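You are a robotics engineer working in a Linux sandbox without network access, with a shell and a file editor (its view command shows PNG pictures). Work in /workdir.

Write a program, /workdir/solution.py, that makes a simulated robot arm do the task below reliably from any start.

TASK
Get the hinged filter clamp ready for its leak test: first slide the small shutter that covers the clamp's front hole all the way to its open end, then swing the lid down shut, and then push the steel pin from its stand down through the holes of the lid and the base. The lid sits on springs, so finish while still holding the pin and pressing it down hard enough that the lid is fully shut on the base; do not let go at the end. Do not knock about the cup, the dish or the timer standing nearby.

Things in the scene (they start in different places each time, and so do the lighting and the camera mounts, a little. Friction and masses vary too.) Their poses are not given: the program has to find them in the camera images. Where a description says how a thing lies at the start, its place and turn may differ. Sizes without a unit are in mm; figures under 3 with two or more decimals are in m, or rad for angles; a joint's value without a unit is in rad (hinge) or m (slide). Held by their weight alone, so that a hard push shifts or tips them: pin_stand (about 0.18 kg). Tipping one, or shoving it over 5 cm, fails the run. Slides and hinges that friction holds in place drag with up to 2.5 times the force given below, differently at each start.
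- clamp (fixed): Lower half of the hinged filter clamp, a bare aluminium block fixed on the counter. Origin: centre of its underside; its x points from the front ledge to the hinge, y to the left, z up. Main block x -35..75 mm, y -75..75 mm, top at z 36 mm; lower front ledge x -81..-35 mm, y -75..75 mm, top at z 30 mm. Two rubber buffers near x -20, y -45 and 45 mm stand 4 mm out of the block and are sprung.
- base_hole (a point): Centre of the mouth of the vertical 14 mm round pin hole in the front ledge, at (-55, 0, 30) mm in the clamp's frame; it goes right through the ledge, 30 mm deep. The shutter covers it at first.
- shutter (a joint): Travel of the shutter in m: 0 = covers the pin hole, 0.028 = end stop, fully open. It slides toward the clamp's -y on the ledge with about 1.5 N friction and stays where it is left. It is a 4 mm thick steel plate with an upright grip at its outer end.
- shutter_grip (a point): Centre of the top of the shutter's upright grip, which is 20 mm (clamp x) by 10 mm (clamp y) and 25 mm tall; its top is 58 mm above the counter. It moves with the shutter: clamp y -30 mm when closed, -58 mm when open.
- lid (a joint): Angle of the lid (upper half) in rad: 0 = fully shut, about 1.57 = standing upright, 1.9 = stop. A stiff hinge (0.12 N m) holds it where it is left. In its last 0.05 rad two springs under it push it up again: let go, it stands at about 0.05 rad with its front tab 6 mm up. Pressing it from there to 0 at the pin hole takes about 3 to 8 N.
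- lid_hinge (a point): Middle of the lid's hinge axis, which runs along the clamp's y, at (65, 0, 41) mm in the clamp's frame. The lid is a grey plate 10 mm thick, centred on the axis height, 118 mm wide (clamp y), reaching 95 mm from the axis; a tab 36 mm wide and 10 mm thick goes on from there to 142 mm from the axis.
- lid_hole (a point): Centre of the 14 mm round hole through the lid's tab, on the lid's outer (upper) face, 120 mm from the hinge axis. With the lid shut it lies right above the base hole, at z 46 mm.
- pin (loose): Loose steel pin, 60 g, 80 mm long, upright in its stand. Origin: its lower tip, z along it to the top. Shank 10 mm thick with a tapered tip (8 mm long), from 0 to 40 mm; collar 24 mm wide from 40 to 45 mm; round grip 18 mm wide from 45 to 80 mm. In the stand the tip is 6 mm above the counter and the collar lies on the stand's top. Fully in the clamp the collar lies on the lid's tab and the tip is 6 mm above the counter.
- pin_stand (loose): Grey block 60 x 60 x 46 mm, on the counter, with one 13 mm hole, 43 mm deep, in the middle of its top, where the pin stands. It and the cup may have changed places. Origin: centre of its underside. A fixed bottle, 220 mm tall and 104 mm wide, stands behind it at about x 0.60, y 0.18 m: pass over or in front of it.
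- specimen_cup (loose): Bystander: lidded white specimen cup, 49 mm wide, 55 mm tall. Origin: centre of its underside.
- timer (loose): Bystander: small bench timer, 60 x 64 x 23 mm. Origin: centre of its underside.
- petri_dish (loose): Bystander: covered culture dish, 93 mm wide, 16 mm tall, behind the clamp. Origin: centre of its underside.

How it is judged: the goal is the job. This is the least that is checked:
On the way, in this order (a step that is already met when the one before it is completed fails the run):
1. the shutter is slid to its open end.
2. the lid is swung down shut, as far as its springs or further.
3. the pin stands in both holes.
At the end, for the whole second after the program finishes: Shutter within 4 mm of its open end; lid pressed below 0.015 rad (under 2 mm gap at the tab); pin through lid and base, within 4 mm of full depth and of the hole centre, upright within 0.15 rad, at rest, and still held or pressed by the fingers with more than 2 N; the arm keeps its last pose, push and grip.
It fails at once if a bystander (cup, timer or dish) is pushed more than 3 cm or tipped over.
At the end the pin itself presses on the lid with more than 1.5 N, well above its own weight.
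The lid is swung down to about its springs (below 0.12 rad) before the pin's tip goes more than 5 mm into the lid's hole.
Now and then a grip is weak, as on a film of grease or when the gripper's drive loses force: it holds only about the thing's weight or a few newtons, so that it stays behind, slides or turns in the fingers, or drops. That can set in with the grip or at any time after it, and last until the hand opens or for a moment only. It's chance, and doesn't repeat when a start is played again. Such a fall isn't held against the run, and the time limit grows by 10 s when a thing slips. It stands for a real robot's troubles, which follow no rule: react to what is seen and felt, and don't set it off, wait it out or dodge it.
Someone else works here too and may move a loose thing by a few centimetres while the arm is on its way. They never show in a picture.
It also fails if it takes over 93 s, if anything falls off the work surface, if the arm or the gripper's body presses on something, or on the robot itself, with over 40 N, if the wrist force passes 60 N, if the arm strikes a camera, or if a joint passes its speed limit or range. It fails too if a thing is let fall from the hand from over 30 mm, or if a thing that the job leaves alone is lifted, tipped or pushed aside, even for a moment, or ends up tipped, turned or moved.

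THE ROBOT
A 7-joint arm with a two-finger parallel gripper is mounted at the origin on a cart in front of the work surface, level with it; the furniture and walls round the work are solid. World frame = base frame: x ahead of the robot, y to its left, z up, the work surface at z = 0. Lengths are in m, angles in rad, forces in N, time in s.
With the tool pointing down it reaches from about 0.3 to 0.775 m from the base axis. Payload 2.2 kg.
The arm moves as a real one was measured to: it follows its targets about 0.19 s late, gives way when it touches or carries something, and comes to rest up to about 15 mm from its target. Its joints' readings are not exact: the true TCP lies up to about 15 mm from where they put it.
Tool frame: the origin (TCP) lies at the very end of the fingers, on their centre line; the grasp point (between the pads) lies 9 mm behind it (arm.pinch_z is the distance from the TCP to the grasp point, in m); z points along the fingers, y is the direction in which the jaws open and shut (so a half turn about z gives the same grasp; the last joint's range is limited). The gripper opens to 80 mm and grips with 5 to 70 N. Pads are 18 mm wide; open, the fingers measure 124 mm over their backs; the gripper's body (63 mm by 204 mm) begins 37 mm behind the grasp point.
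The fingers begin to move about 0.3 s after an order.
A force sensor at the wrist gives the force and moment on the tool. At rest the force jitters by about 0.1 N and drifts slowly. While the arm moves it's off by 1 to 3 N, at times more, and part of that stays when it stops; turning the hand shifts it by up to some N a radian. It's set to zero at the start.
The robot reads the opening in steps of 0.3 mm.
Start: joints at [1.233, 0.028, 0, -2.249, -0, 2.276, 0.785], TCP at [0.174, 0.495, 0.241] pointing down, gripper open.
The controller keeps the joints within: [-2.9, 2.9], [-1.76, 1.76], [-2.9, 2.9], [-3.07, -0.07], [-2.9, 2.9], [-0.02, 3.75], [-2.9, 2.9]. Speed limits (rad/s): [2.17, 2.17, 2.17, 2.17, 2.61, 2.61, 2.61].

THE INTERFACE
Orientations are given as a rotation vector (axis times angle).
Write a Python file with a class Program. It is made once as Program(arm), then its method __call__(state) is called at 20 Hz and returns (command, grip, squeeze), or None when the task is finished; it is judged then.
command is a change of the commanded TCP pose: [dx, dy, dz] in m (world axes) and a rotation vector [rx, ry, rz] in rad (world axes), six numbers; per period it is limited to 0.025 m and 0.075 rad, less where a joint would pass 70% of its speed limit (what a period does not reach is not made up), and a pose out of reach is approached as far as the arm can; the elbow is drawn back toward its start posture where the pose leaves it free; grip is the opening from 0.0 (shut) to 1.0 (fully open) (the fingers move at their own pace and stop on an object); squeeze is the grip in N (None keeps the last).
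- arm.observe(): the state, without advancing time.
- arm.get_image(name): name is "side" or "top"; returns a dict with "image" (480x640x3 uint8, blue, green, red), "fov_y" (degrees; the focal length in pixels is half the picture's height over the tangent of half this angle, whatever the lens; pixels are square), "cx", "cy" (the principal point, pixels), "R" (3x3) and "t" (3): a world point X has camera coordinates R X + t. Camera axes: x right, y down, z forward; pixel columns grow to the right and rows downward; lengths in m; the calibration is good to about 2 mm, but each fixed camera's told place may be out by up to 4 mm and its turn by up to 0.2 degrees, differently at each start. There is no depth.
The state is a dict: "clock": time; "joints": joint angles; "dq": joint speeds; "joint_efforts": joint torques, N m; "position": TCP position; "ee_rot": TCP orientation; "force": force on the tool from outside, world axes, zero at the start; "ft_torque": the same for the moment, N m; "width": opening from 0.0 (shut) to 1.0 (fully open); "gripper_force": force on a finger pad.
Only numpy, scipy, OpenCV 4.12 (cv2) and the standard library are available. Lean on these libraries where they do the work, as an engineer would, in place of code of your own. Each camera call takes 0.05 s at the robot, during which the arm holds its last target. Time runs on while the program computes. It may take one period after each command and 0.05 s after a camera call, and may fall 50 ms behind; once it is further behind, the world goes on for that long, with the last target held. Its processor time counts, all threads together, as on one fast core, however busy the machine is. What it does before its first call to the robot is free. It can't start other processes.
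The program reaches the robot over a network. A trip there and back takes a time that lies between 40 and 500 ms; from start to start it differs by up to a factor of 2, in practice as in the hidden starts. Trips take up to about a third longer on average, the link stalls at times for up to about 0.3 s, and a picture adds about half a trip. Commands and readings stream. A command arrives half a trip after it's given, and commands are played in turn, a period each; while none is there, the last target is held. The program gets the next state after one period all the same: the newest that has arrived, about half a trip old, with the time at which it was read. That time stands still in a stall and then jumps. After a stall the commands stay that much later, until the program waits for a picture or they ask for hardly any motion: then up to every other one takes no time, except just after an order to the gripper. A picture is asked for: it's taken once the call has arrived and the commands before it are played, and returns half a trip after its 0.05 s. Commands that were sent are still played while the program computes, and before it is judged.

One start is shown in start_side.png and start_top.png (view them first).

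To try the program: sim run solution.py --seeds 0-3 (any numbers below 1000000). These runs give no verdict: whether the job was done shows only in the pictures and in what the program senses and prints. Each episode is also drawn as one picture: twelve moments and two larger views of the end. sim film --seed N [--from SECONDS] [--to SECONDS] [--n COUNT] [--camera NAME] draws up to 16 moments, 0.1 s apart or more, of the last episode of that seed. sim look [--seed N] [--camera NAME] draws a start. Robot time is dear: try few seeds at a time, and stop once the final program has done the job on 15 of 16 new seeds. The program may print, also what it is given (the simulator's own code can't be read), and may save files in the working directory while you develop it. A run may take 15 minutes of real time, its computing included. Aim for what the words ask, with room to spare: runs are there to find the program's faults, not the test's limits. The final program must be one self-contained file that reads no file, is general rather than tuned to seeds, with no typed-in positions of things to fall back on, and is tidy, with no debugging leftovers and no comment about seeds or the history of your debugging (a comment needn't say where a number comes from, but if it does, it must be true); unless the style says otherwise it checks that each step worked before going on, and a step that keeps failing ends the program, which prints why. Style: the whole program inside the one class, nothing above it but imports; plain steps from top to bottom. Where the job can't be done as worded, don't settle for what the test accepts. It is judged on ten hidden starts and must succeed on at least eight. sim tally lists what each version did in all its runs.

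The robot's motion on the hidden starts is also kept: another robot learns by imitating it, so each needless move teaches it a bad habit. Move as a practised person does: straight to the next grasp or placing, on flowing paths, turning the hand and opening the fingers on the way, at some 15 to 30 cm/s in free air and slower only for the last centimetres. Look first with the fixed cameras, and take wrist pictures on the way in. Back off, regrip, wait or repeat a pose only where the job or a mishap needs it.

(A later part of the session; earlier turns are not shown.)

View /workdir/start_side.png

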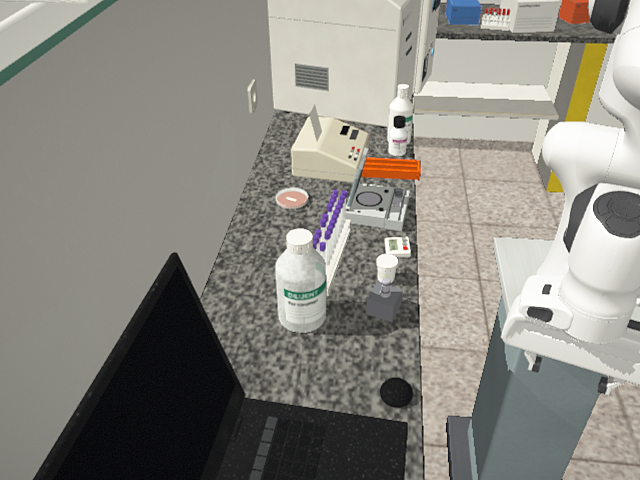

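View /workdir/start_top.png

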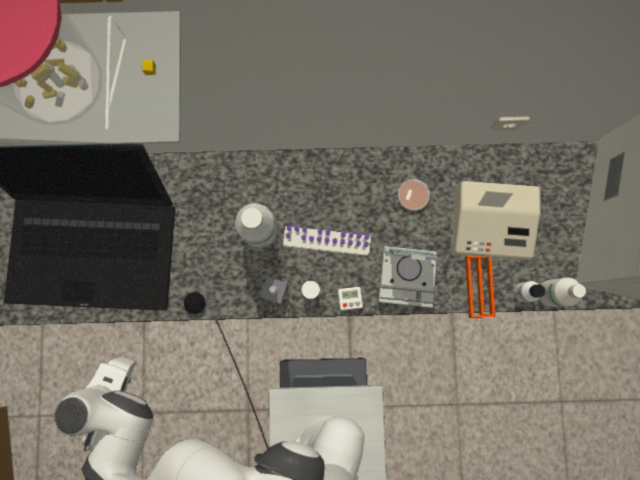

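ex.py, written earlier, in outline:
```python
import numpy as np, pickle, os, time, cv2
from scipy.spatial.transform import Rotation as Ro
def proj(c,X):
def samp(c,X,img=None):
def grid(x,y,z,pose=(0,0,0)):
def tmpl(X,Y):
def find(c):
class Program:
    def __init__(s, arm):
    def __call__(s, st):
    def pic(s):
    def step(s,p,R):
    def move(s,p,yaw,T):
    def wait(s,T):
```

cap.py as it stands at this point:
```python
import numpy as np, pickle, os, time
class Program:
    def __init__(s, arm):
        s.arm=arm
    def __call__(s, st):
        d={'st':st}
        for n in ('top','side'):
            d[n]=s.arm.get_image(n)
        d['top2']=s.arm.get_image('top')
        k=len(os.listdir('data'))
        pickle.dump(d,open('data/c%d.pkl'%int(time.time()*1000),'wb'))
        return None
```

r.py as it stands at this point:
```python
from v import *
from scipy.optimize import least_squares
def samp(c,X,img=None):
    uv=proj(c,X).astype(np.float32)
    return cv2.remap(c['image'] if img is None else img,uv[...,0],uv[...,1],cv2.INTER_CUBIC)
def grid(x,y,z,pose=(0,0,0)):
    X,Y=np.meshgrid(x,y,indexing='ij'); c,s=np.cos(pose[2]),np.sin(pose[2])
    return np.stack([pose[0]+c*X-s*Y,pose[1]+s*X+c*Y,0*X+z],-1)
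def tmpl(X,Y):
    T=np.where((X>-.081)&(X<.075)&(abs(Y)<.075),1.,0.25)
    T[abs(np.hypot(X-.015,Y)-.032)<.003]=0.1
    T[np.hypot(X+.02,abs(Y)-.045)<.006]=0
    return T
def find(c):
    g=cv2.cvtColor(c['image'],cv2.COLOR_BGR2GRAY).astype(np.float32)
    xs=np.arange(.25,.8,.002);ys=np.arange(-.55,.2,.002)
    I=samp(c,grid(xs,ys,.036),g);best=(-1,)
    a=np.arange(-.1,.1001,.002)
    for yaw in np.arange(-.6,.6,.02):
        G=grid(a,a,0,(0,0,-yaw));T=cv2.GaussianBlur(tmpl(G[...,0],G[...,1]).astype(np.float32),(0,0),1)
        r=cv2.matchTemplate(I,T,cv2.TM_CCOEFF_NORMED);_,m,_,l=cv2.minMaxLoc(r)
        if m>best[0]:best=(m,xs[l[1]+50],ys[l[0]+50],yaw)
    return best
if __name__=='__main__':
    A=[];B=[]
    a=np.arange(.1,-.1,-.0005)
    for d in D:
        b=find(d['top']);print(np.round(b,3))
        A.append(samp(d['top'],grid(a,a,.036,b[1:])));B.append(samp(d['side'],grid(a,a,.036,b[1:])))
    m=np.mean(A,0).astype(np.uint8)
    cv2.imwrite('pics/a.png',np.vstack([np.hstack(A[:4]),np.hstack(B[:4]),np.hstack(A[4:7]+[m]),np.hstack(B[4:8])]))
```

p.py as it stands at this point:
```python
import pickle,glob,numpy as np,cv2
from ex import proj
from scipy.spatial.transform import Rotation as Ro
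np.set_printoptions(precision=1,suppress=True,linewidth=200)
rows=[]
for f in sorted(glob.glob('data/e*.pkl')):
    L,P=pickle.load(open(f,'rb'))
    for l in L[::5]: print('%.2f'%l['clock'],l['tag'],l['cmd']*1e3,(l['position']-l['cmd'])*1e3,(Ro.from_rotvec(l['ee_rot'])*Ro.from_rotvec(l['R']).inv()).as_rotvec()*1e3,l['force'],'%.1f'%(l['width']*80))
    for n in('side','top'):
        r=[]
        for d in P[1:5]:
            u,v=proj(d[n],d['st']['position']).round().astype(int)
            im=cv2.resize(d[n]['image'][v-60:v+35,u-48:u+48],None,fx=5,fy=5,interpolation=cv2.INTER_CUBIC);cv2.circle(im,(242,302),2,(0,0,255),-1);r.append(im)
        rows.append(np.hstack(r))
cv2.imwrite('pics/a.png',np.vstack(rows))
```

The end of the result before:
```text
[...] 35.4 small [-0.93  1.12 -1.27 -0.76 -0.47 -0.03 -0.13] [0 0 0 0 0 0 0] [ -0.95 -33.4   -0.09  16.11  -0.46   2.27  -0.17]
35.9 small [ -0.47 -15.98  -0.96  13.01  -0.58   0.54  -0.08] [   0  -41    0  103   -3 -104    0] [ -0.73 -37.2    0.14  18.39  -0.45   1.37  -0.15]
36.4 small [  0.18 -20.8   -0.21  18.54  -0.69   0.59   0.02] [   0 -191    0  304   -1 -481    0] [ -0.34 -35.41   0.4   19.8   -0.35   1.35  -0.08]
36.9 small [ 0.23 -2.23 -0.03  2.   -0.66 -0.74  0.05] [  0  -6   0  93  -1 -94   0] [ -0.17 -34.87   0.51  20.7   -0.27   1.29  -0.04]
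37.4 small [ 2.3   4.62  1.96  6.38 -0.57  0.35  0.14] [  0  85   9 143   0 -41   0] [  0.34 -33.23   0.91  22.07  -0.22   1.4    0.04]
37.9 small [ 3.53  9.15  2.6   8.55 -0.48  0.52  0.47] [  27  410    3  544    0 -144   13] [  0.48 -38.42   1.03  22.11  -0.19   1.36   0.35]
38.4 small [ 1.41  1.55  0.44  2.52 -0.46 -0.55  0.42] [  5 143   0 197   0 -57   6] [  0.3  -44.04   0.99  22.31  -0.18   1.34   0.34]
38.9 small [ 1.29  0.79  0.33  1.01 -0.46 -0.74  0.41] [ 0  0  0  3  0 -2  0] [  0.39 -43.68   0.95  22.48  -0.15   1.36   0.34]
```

```bash
cd /workdir; cat > ex2.py <<'E'
import re
s=open('ex.py').read()
s=s[:s.index("        s.grip=.5\n")]+'''        s.grip=.55
        yield from s.move([.44,.16,.14],0,2.); yield from s.wait(.7); s.pic()
        yield from s.move(W([-.055,-.03,.11]),a,2.); yield from s.wait(.7); s.pic()
        for yw in (-.3,0,.3):
            yield from s.move(W([-.075,-.03,.1]),yw,.8); yield from s.wait(.6); s.pic()
        for yw in (-1.57,-.8,.8,1.57):
            yield from s.move(W([-.1,-.03,.2]),yw,1.6); yield from s.wait(.6); s.pic()
'''
s=s.replace("data/e%d","data/h%d")
open('ex2.py','w').write(s)
E
python3 ex2.py; sim run ex2.py --seeds 2-5 | grep -v drawn; cat > p.py <<'E'
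import pickle,glob,numpy as np,cv2
from ex import proj
rows=[]
for f in sorted(glob.glob('data/h*.pkl')):
    L,P=pickle.load(open(f,'rb'))
    r=[]
    for d in [P[i] for i in (1,3,4,5,6,9)]:
        n='side'
        u,v=proj(d[n],d['st']['position']).round().astype(int)
        im=cv2.resize(d[n]['image'][v-60:v+25,u-28:u+36],None,fx=5,fy=5,interpolation=cv2.INTER_CUBIC);cv2.circle(im,(142,302),2,(0,0,255),-1);r.append(im)
    rows.append(np.hstack(r))
cv2.imwrite('pics/a.png',np.vstack(rows))
E
python3 p.py
```

View /workdir/pics/a.png

```text
seed 2: ran (23.37 s, 0.15 s of it while the program computed)
  peaks (forces smoothed over 0.04 s; joint_speed as a share of its limit): {'wrist_N': 1.12, 'joint_speed': 0.58}
seed 3: ran (23.34 s, 0.15 s of it while the program computed)
  peaks (forces smoothed over 0.04 s; joint_speed as a share of its limit): {'wrist_N': 1.18, 'joint_speed': 0.57}
seed 4: ran (25.33 s, 0.14 s of it while the program computed)
  peaks (forces smoothed over 0.04 s; joint_speed as a share of its limit): {'wrist_N': 1.17, 'joint_speed': 0.57}
seed 5: ran (23.32 s, 0.15 s of it while the program computed)
  peaks (forces smoothed over 0.04 s; joint_speed as a share of its limit): {'wrist_N': 1.18, 'joint_speed': 0.57}
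4 run
```

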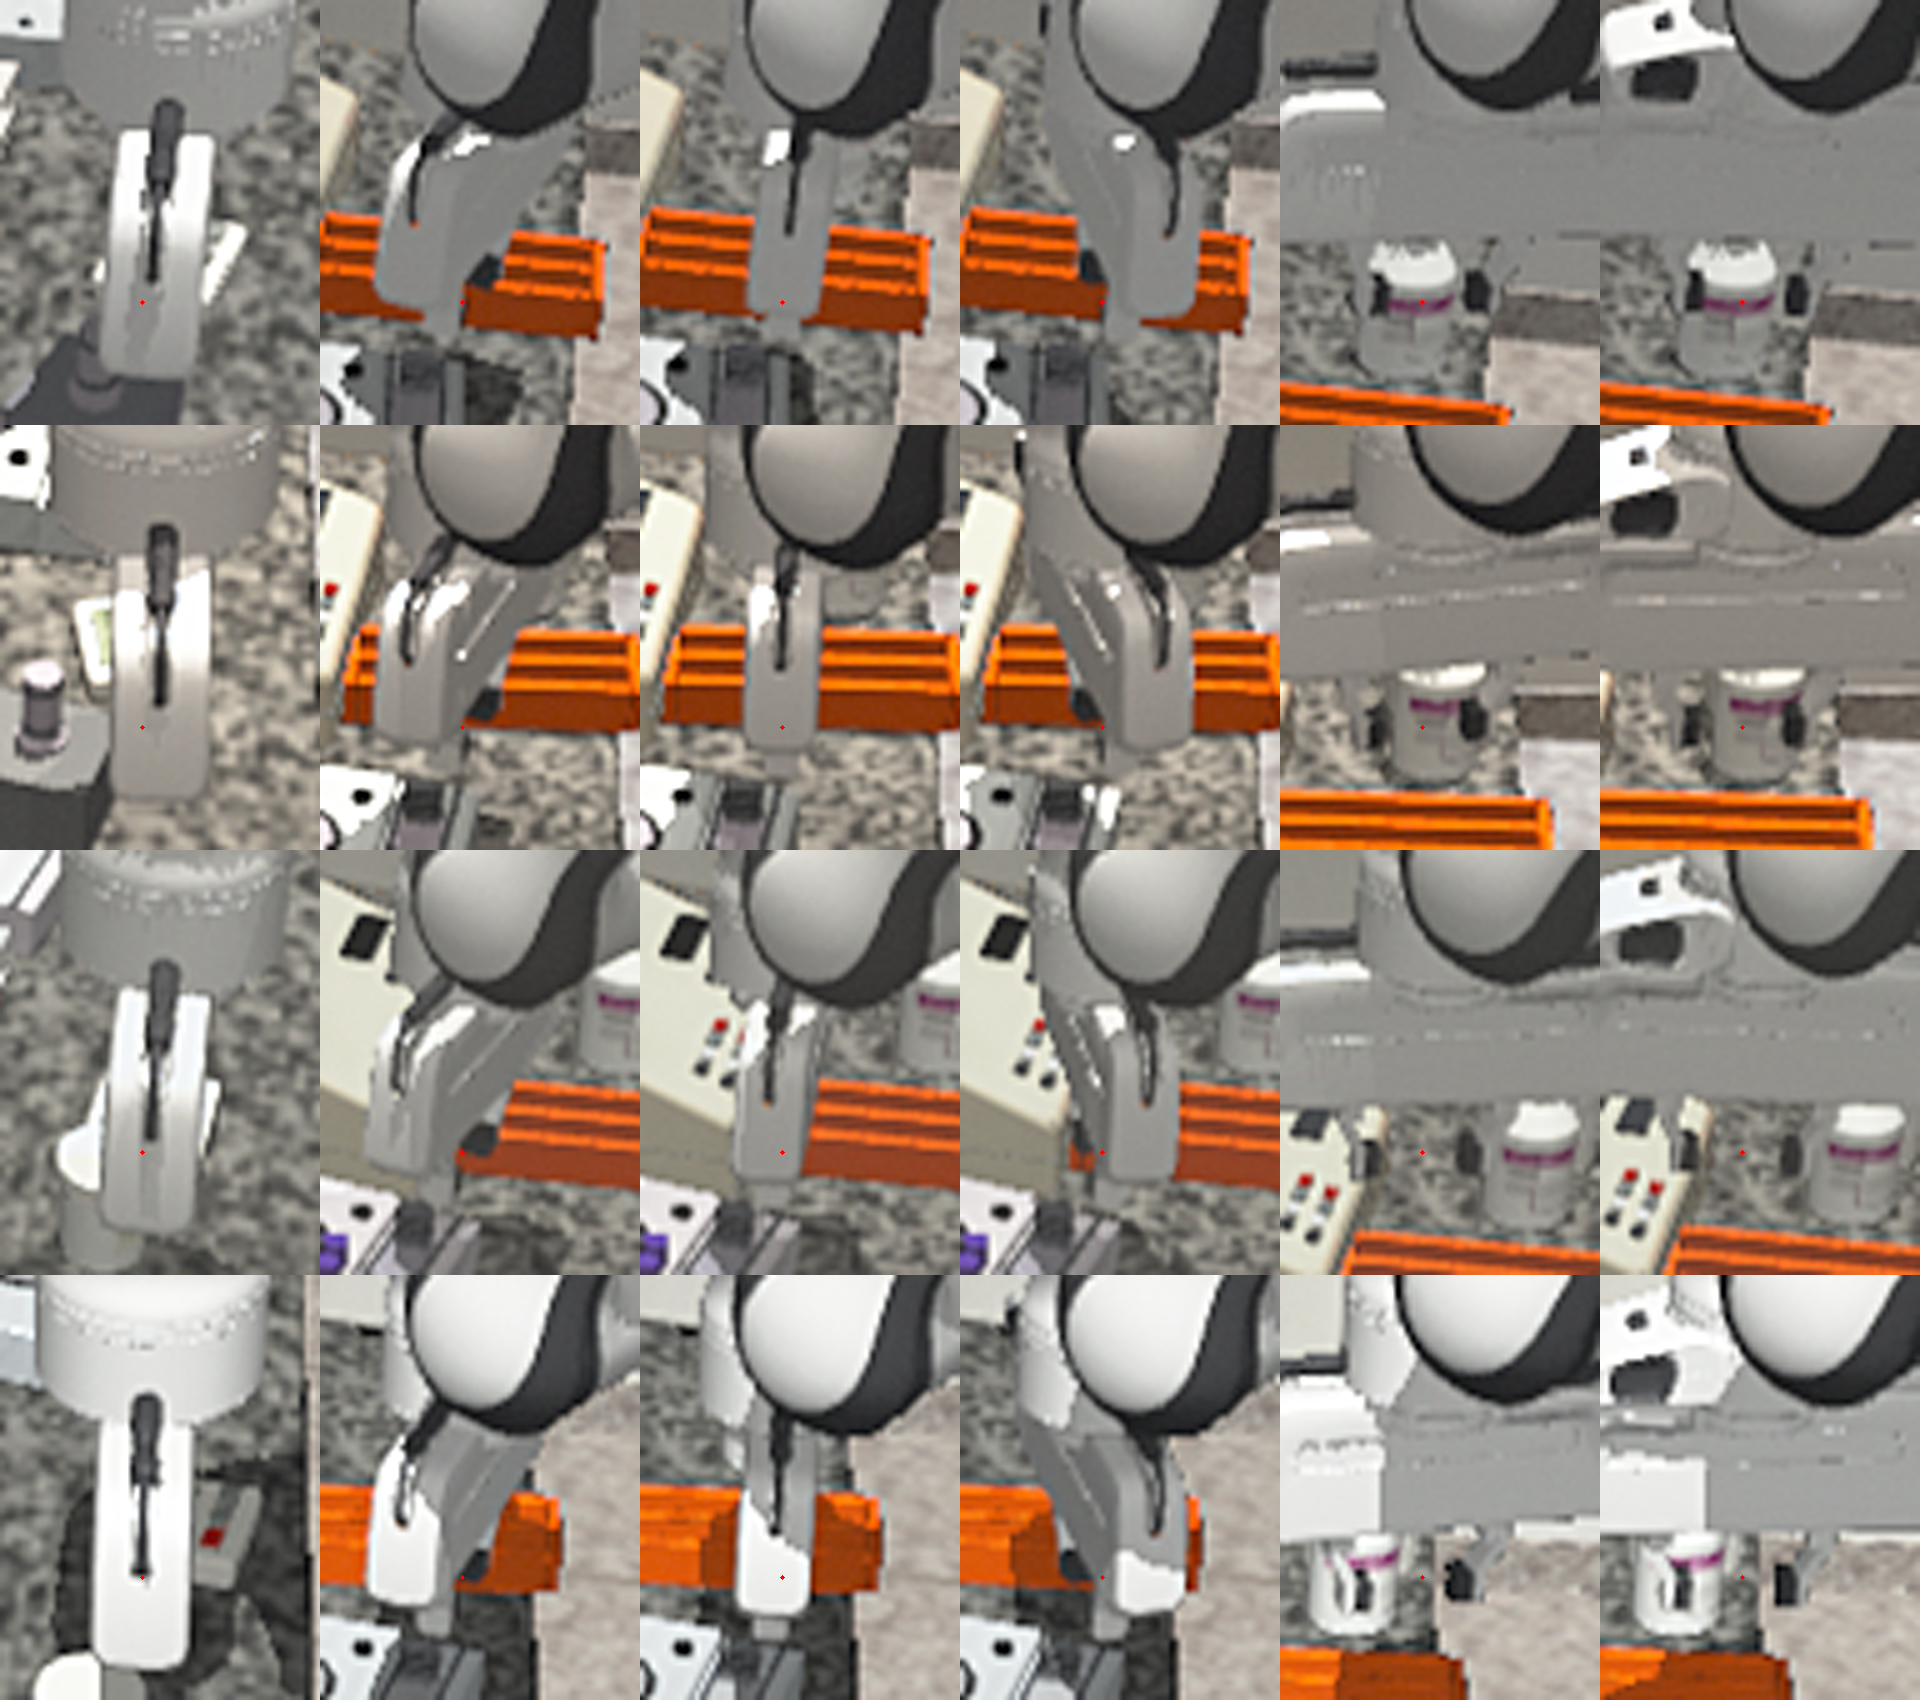

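```bash
cd /workdir; cat > p.py <<'E'
import pickle,glob,numpy as np,cv2
from ex import proj,samp
from scipy.spatial.transform import Rotation as Ro
rows=[]
for f in sorted(glob.glob('data/h*.pkl')):
    L,P=pickle.load(open(f,'rb'))
    r=[]
    for d in [P[i] for i in (6,7,8,9)]:
        st=d['st'];R=Ro.from_rotvec(st['ee_rot'])
        Z,Y=np.meshgrid(np.arange(-.17,.02,.0005),np.arange(-.14,.09,.0005),indexing='ij')
        X=R.apply(np.stack([0*Y,Y,Z],-1).reshape(-1,3)).reshape(*Y.shape,3)+st['position']
        im=samp(d['side'],X)
        for y in (-.1,0):im[::4,int((y+.14)/.0005)]=(0,0,255)
        for z in (-.15,-.1,-.05,0):im[int((z+.17)/.0005),::4]=(0,0,255)
        r.append(im)
    rows.append(np.hstack(r))
cv2.imwrite('pics/a.png',np.vstack(rows))
E
python3 p.py
```

View /workdir/pics/a.png

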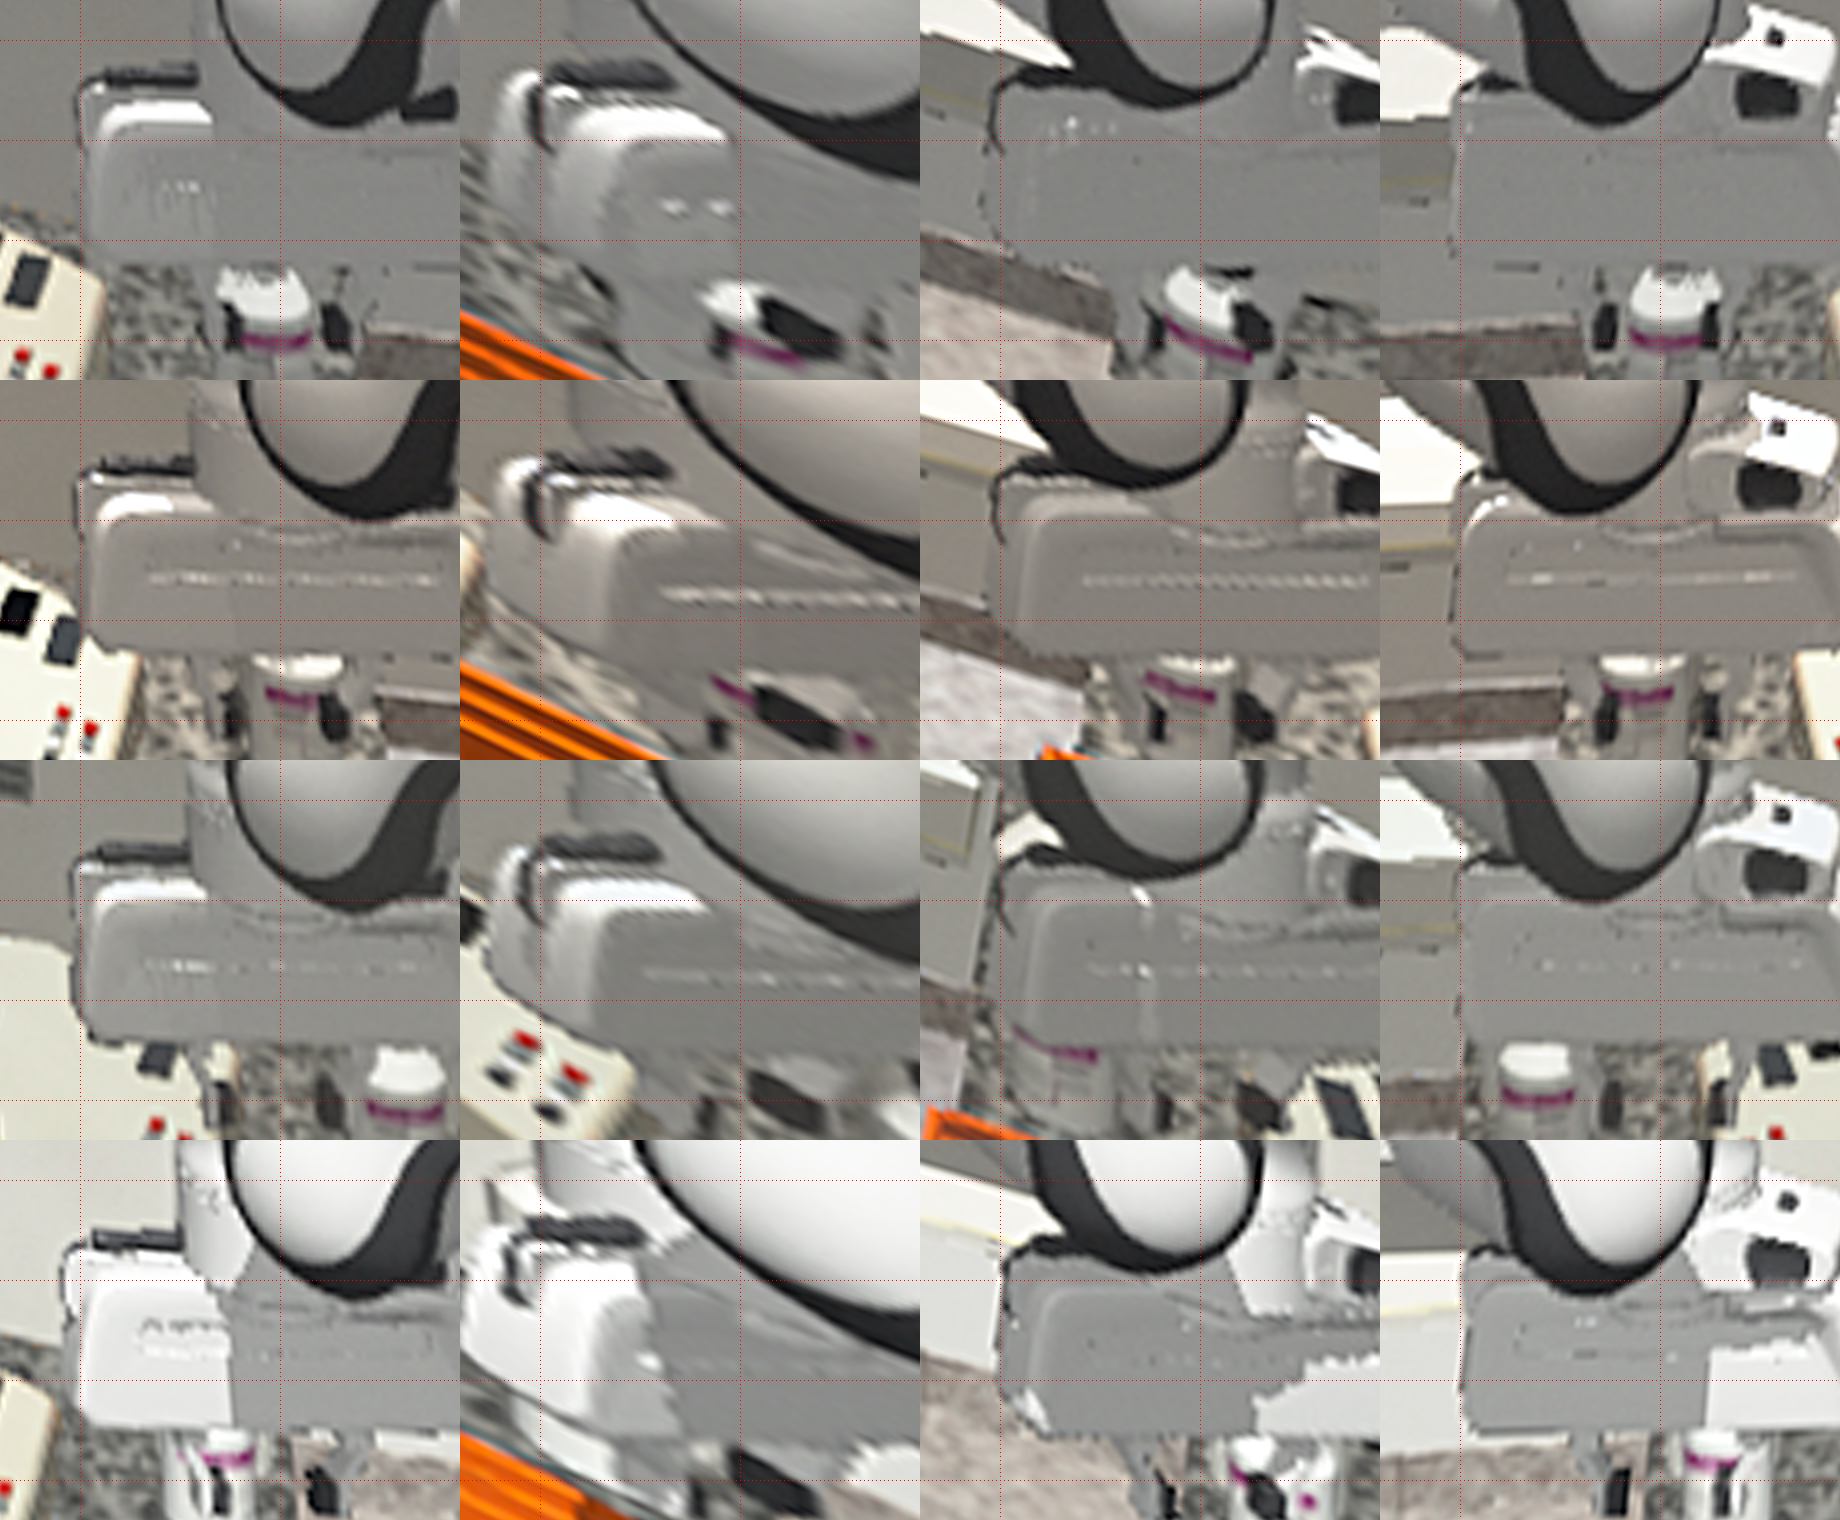

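```bash
cd /workdir; sim run cap.py --seeds 12-27 | tail -1; cat > s.py <<'E'
from r import *
A=[];B=[];out=[]
for d in D:
    c=d['top'];g=cv2.GaussianBlur(cv2.cvtColor(c['image'],cv2.COLOR_BGR2GRAY).astype(np.float32),(0,0),.7)
    G=np.hypot(cv2.Sobel(g,5,1,0),cv2.Sobel(g,5,0,1))/8
    xs=np.arange(.3,.6,.002);ys=np.arange(-.05,.4,.002)
    I=samp(c,grid(xs,ys,.046),(G<1.5).astype(np.float32))
    a=np.arange(-15,16)*.002;r=np.hypot(*np.meshgrid(a,a));K=((r>.015)&(r<.028)).astype(np.float32)
    S=cv2.filter2D(I,-1,K/K.sum());S[(xs>.54)|(xs<.36)]=0
    _,m,_,l=cv2.minMaxLoc(S);p=np.array([xs[l[1]],ys[l[0]],.05]);print(round(m,2),p,np.round(find(c),3))
    for n,Lst in(('top',A),('side',B)):
        u,v=proj(d[n],p).round().astype(int);Lst.append(cv2.resize(d[n]['image'][v-24:v+24,u-22:u+22],None,fx=5,fy=5,interpolation=cv2.INTER_CUBIC))
cv2.imwrite('pics/a.png',np.vstack([np.hstack(X[i:i+7]) for i in range(0,28,7) for X in (A,B)]))
E
python3 s.py
```

View /workdir/pics/a.png

```text
16 run
0.49 [0.448 0.188 0.05 ] [ 0.745  0.524 -0.258 -0.3  ]
0.55 [0.5   0.276 0.05 ] [ 0.679  0.49  -0.218  0.26 ]
0.41 [0.402 0.356 0.05 ] [ 0.74   0.47  -0.242 -0.26 ]
0.62 [0.452 0.106 0.05 ] [ 0.776  0.488 -0.252  0.06 ]
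0.45 [0.524 0.35  0.05 ] [ 0.673  0.56  -0.258 -0.26 ]
0.54 [0.48  0.056 0.05 ] [ 0.728  0.504 -0.23  -0.12 ]
0.61 [0.438 0.038 0.05 ] [ 0.733  0.478 -0.258 -0.08 ]
0.6 [0.49  0.178 0.05 ] [ 0.742  0.476 -0.248 -0.16 ]
0.47 [0.48  0.114 0.05 ] [ 0.8    0.476 -0.222  0.18 ]
0.51 [0.432 0.132 0.05 ] [ 0.71   0.546 -0.246  0.16 ]
0.63 [0.49  0.224 0.05 ] [ 0.79   0.512 -0.254 -0.2  ]
0.43 [0.386 0.352 0.05 ] [ 0.644  0.506 -0.256 -0.28 ]
0.49 [0.468 0.1   0.05 ] [ 0.743  0.454 -0.27   0.22 ]
0.49 [0.536 0.34  0.05 ] [ 0.748  0.458 -0.23  -0.2  ]
0.57 [0.39  0.358 0.05 ] [ 0.741  0.586 -0.25  -0.28 ]
0.62 [0.4   0.358 0.05 ] [ 0.791  0.558 -0.24  -0.14 ]
0.61 [0.444 0.176 0.05 ] [ 0.85   0.484 -0.246 -0.24 ]
0.63 [0.388 0.36  0.05 ] [ 0.678  0.45  -0.238 -0.08 ]
0.41 [0.47 0.23 0.05] [ 0.683  0.526 -0.244 -0.08 ]
0.6 [0.456 0.002 0.05 ] [ 0.732  0.538 -0.234 -0.26 ]
0.56 [0.472 0.082 0.05 ] [ 0.788  0.442 -0.256  0.   ]
0.6 [0.394 0.366 0.05 ] [ 0.641  0.532 -0.25  -0.26 ]
0.51 [0.4   0.354 0.05 ] [ 0.816  0.526 -0.242 -0.24 ]
0.4 [0.398 0.352 0.05 ] [ 0.758  0.598 -0.248  0.1  ]
0.46 [0.394 0.364 0.05 ] [ 0.662  0.532 -0.254  0.   ]
0.56 [0.396 0.36  0.05 ] [ 0.815  0.48  -0.256  0.12 ]
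0.64 [0.386 0.354 0.05 ] [ 0.499  0.46  -0.29  -0.08 ]
0.51 [0.446 0.24  0.05 ] [ 0.67   0.502 -0.244 -0.1  ]
```

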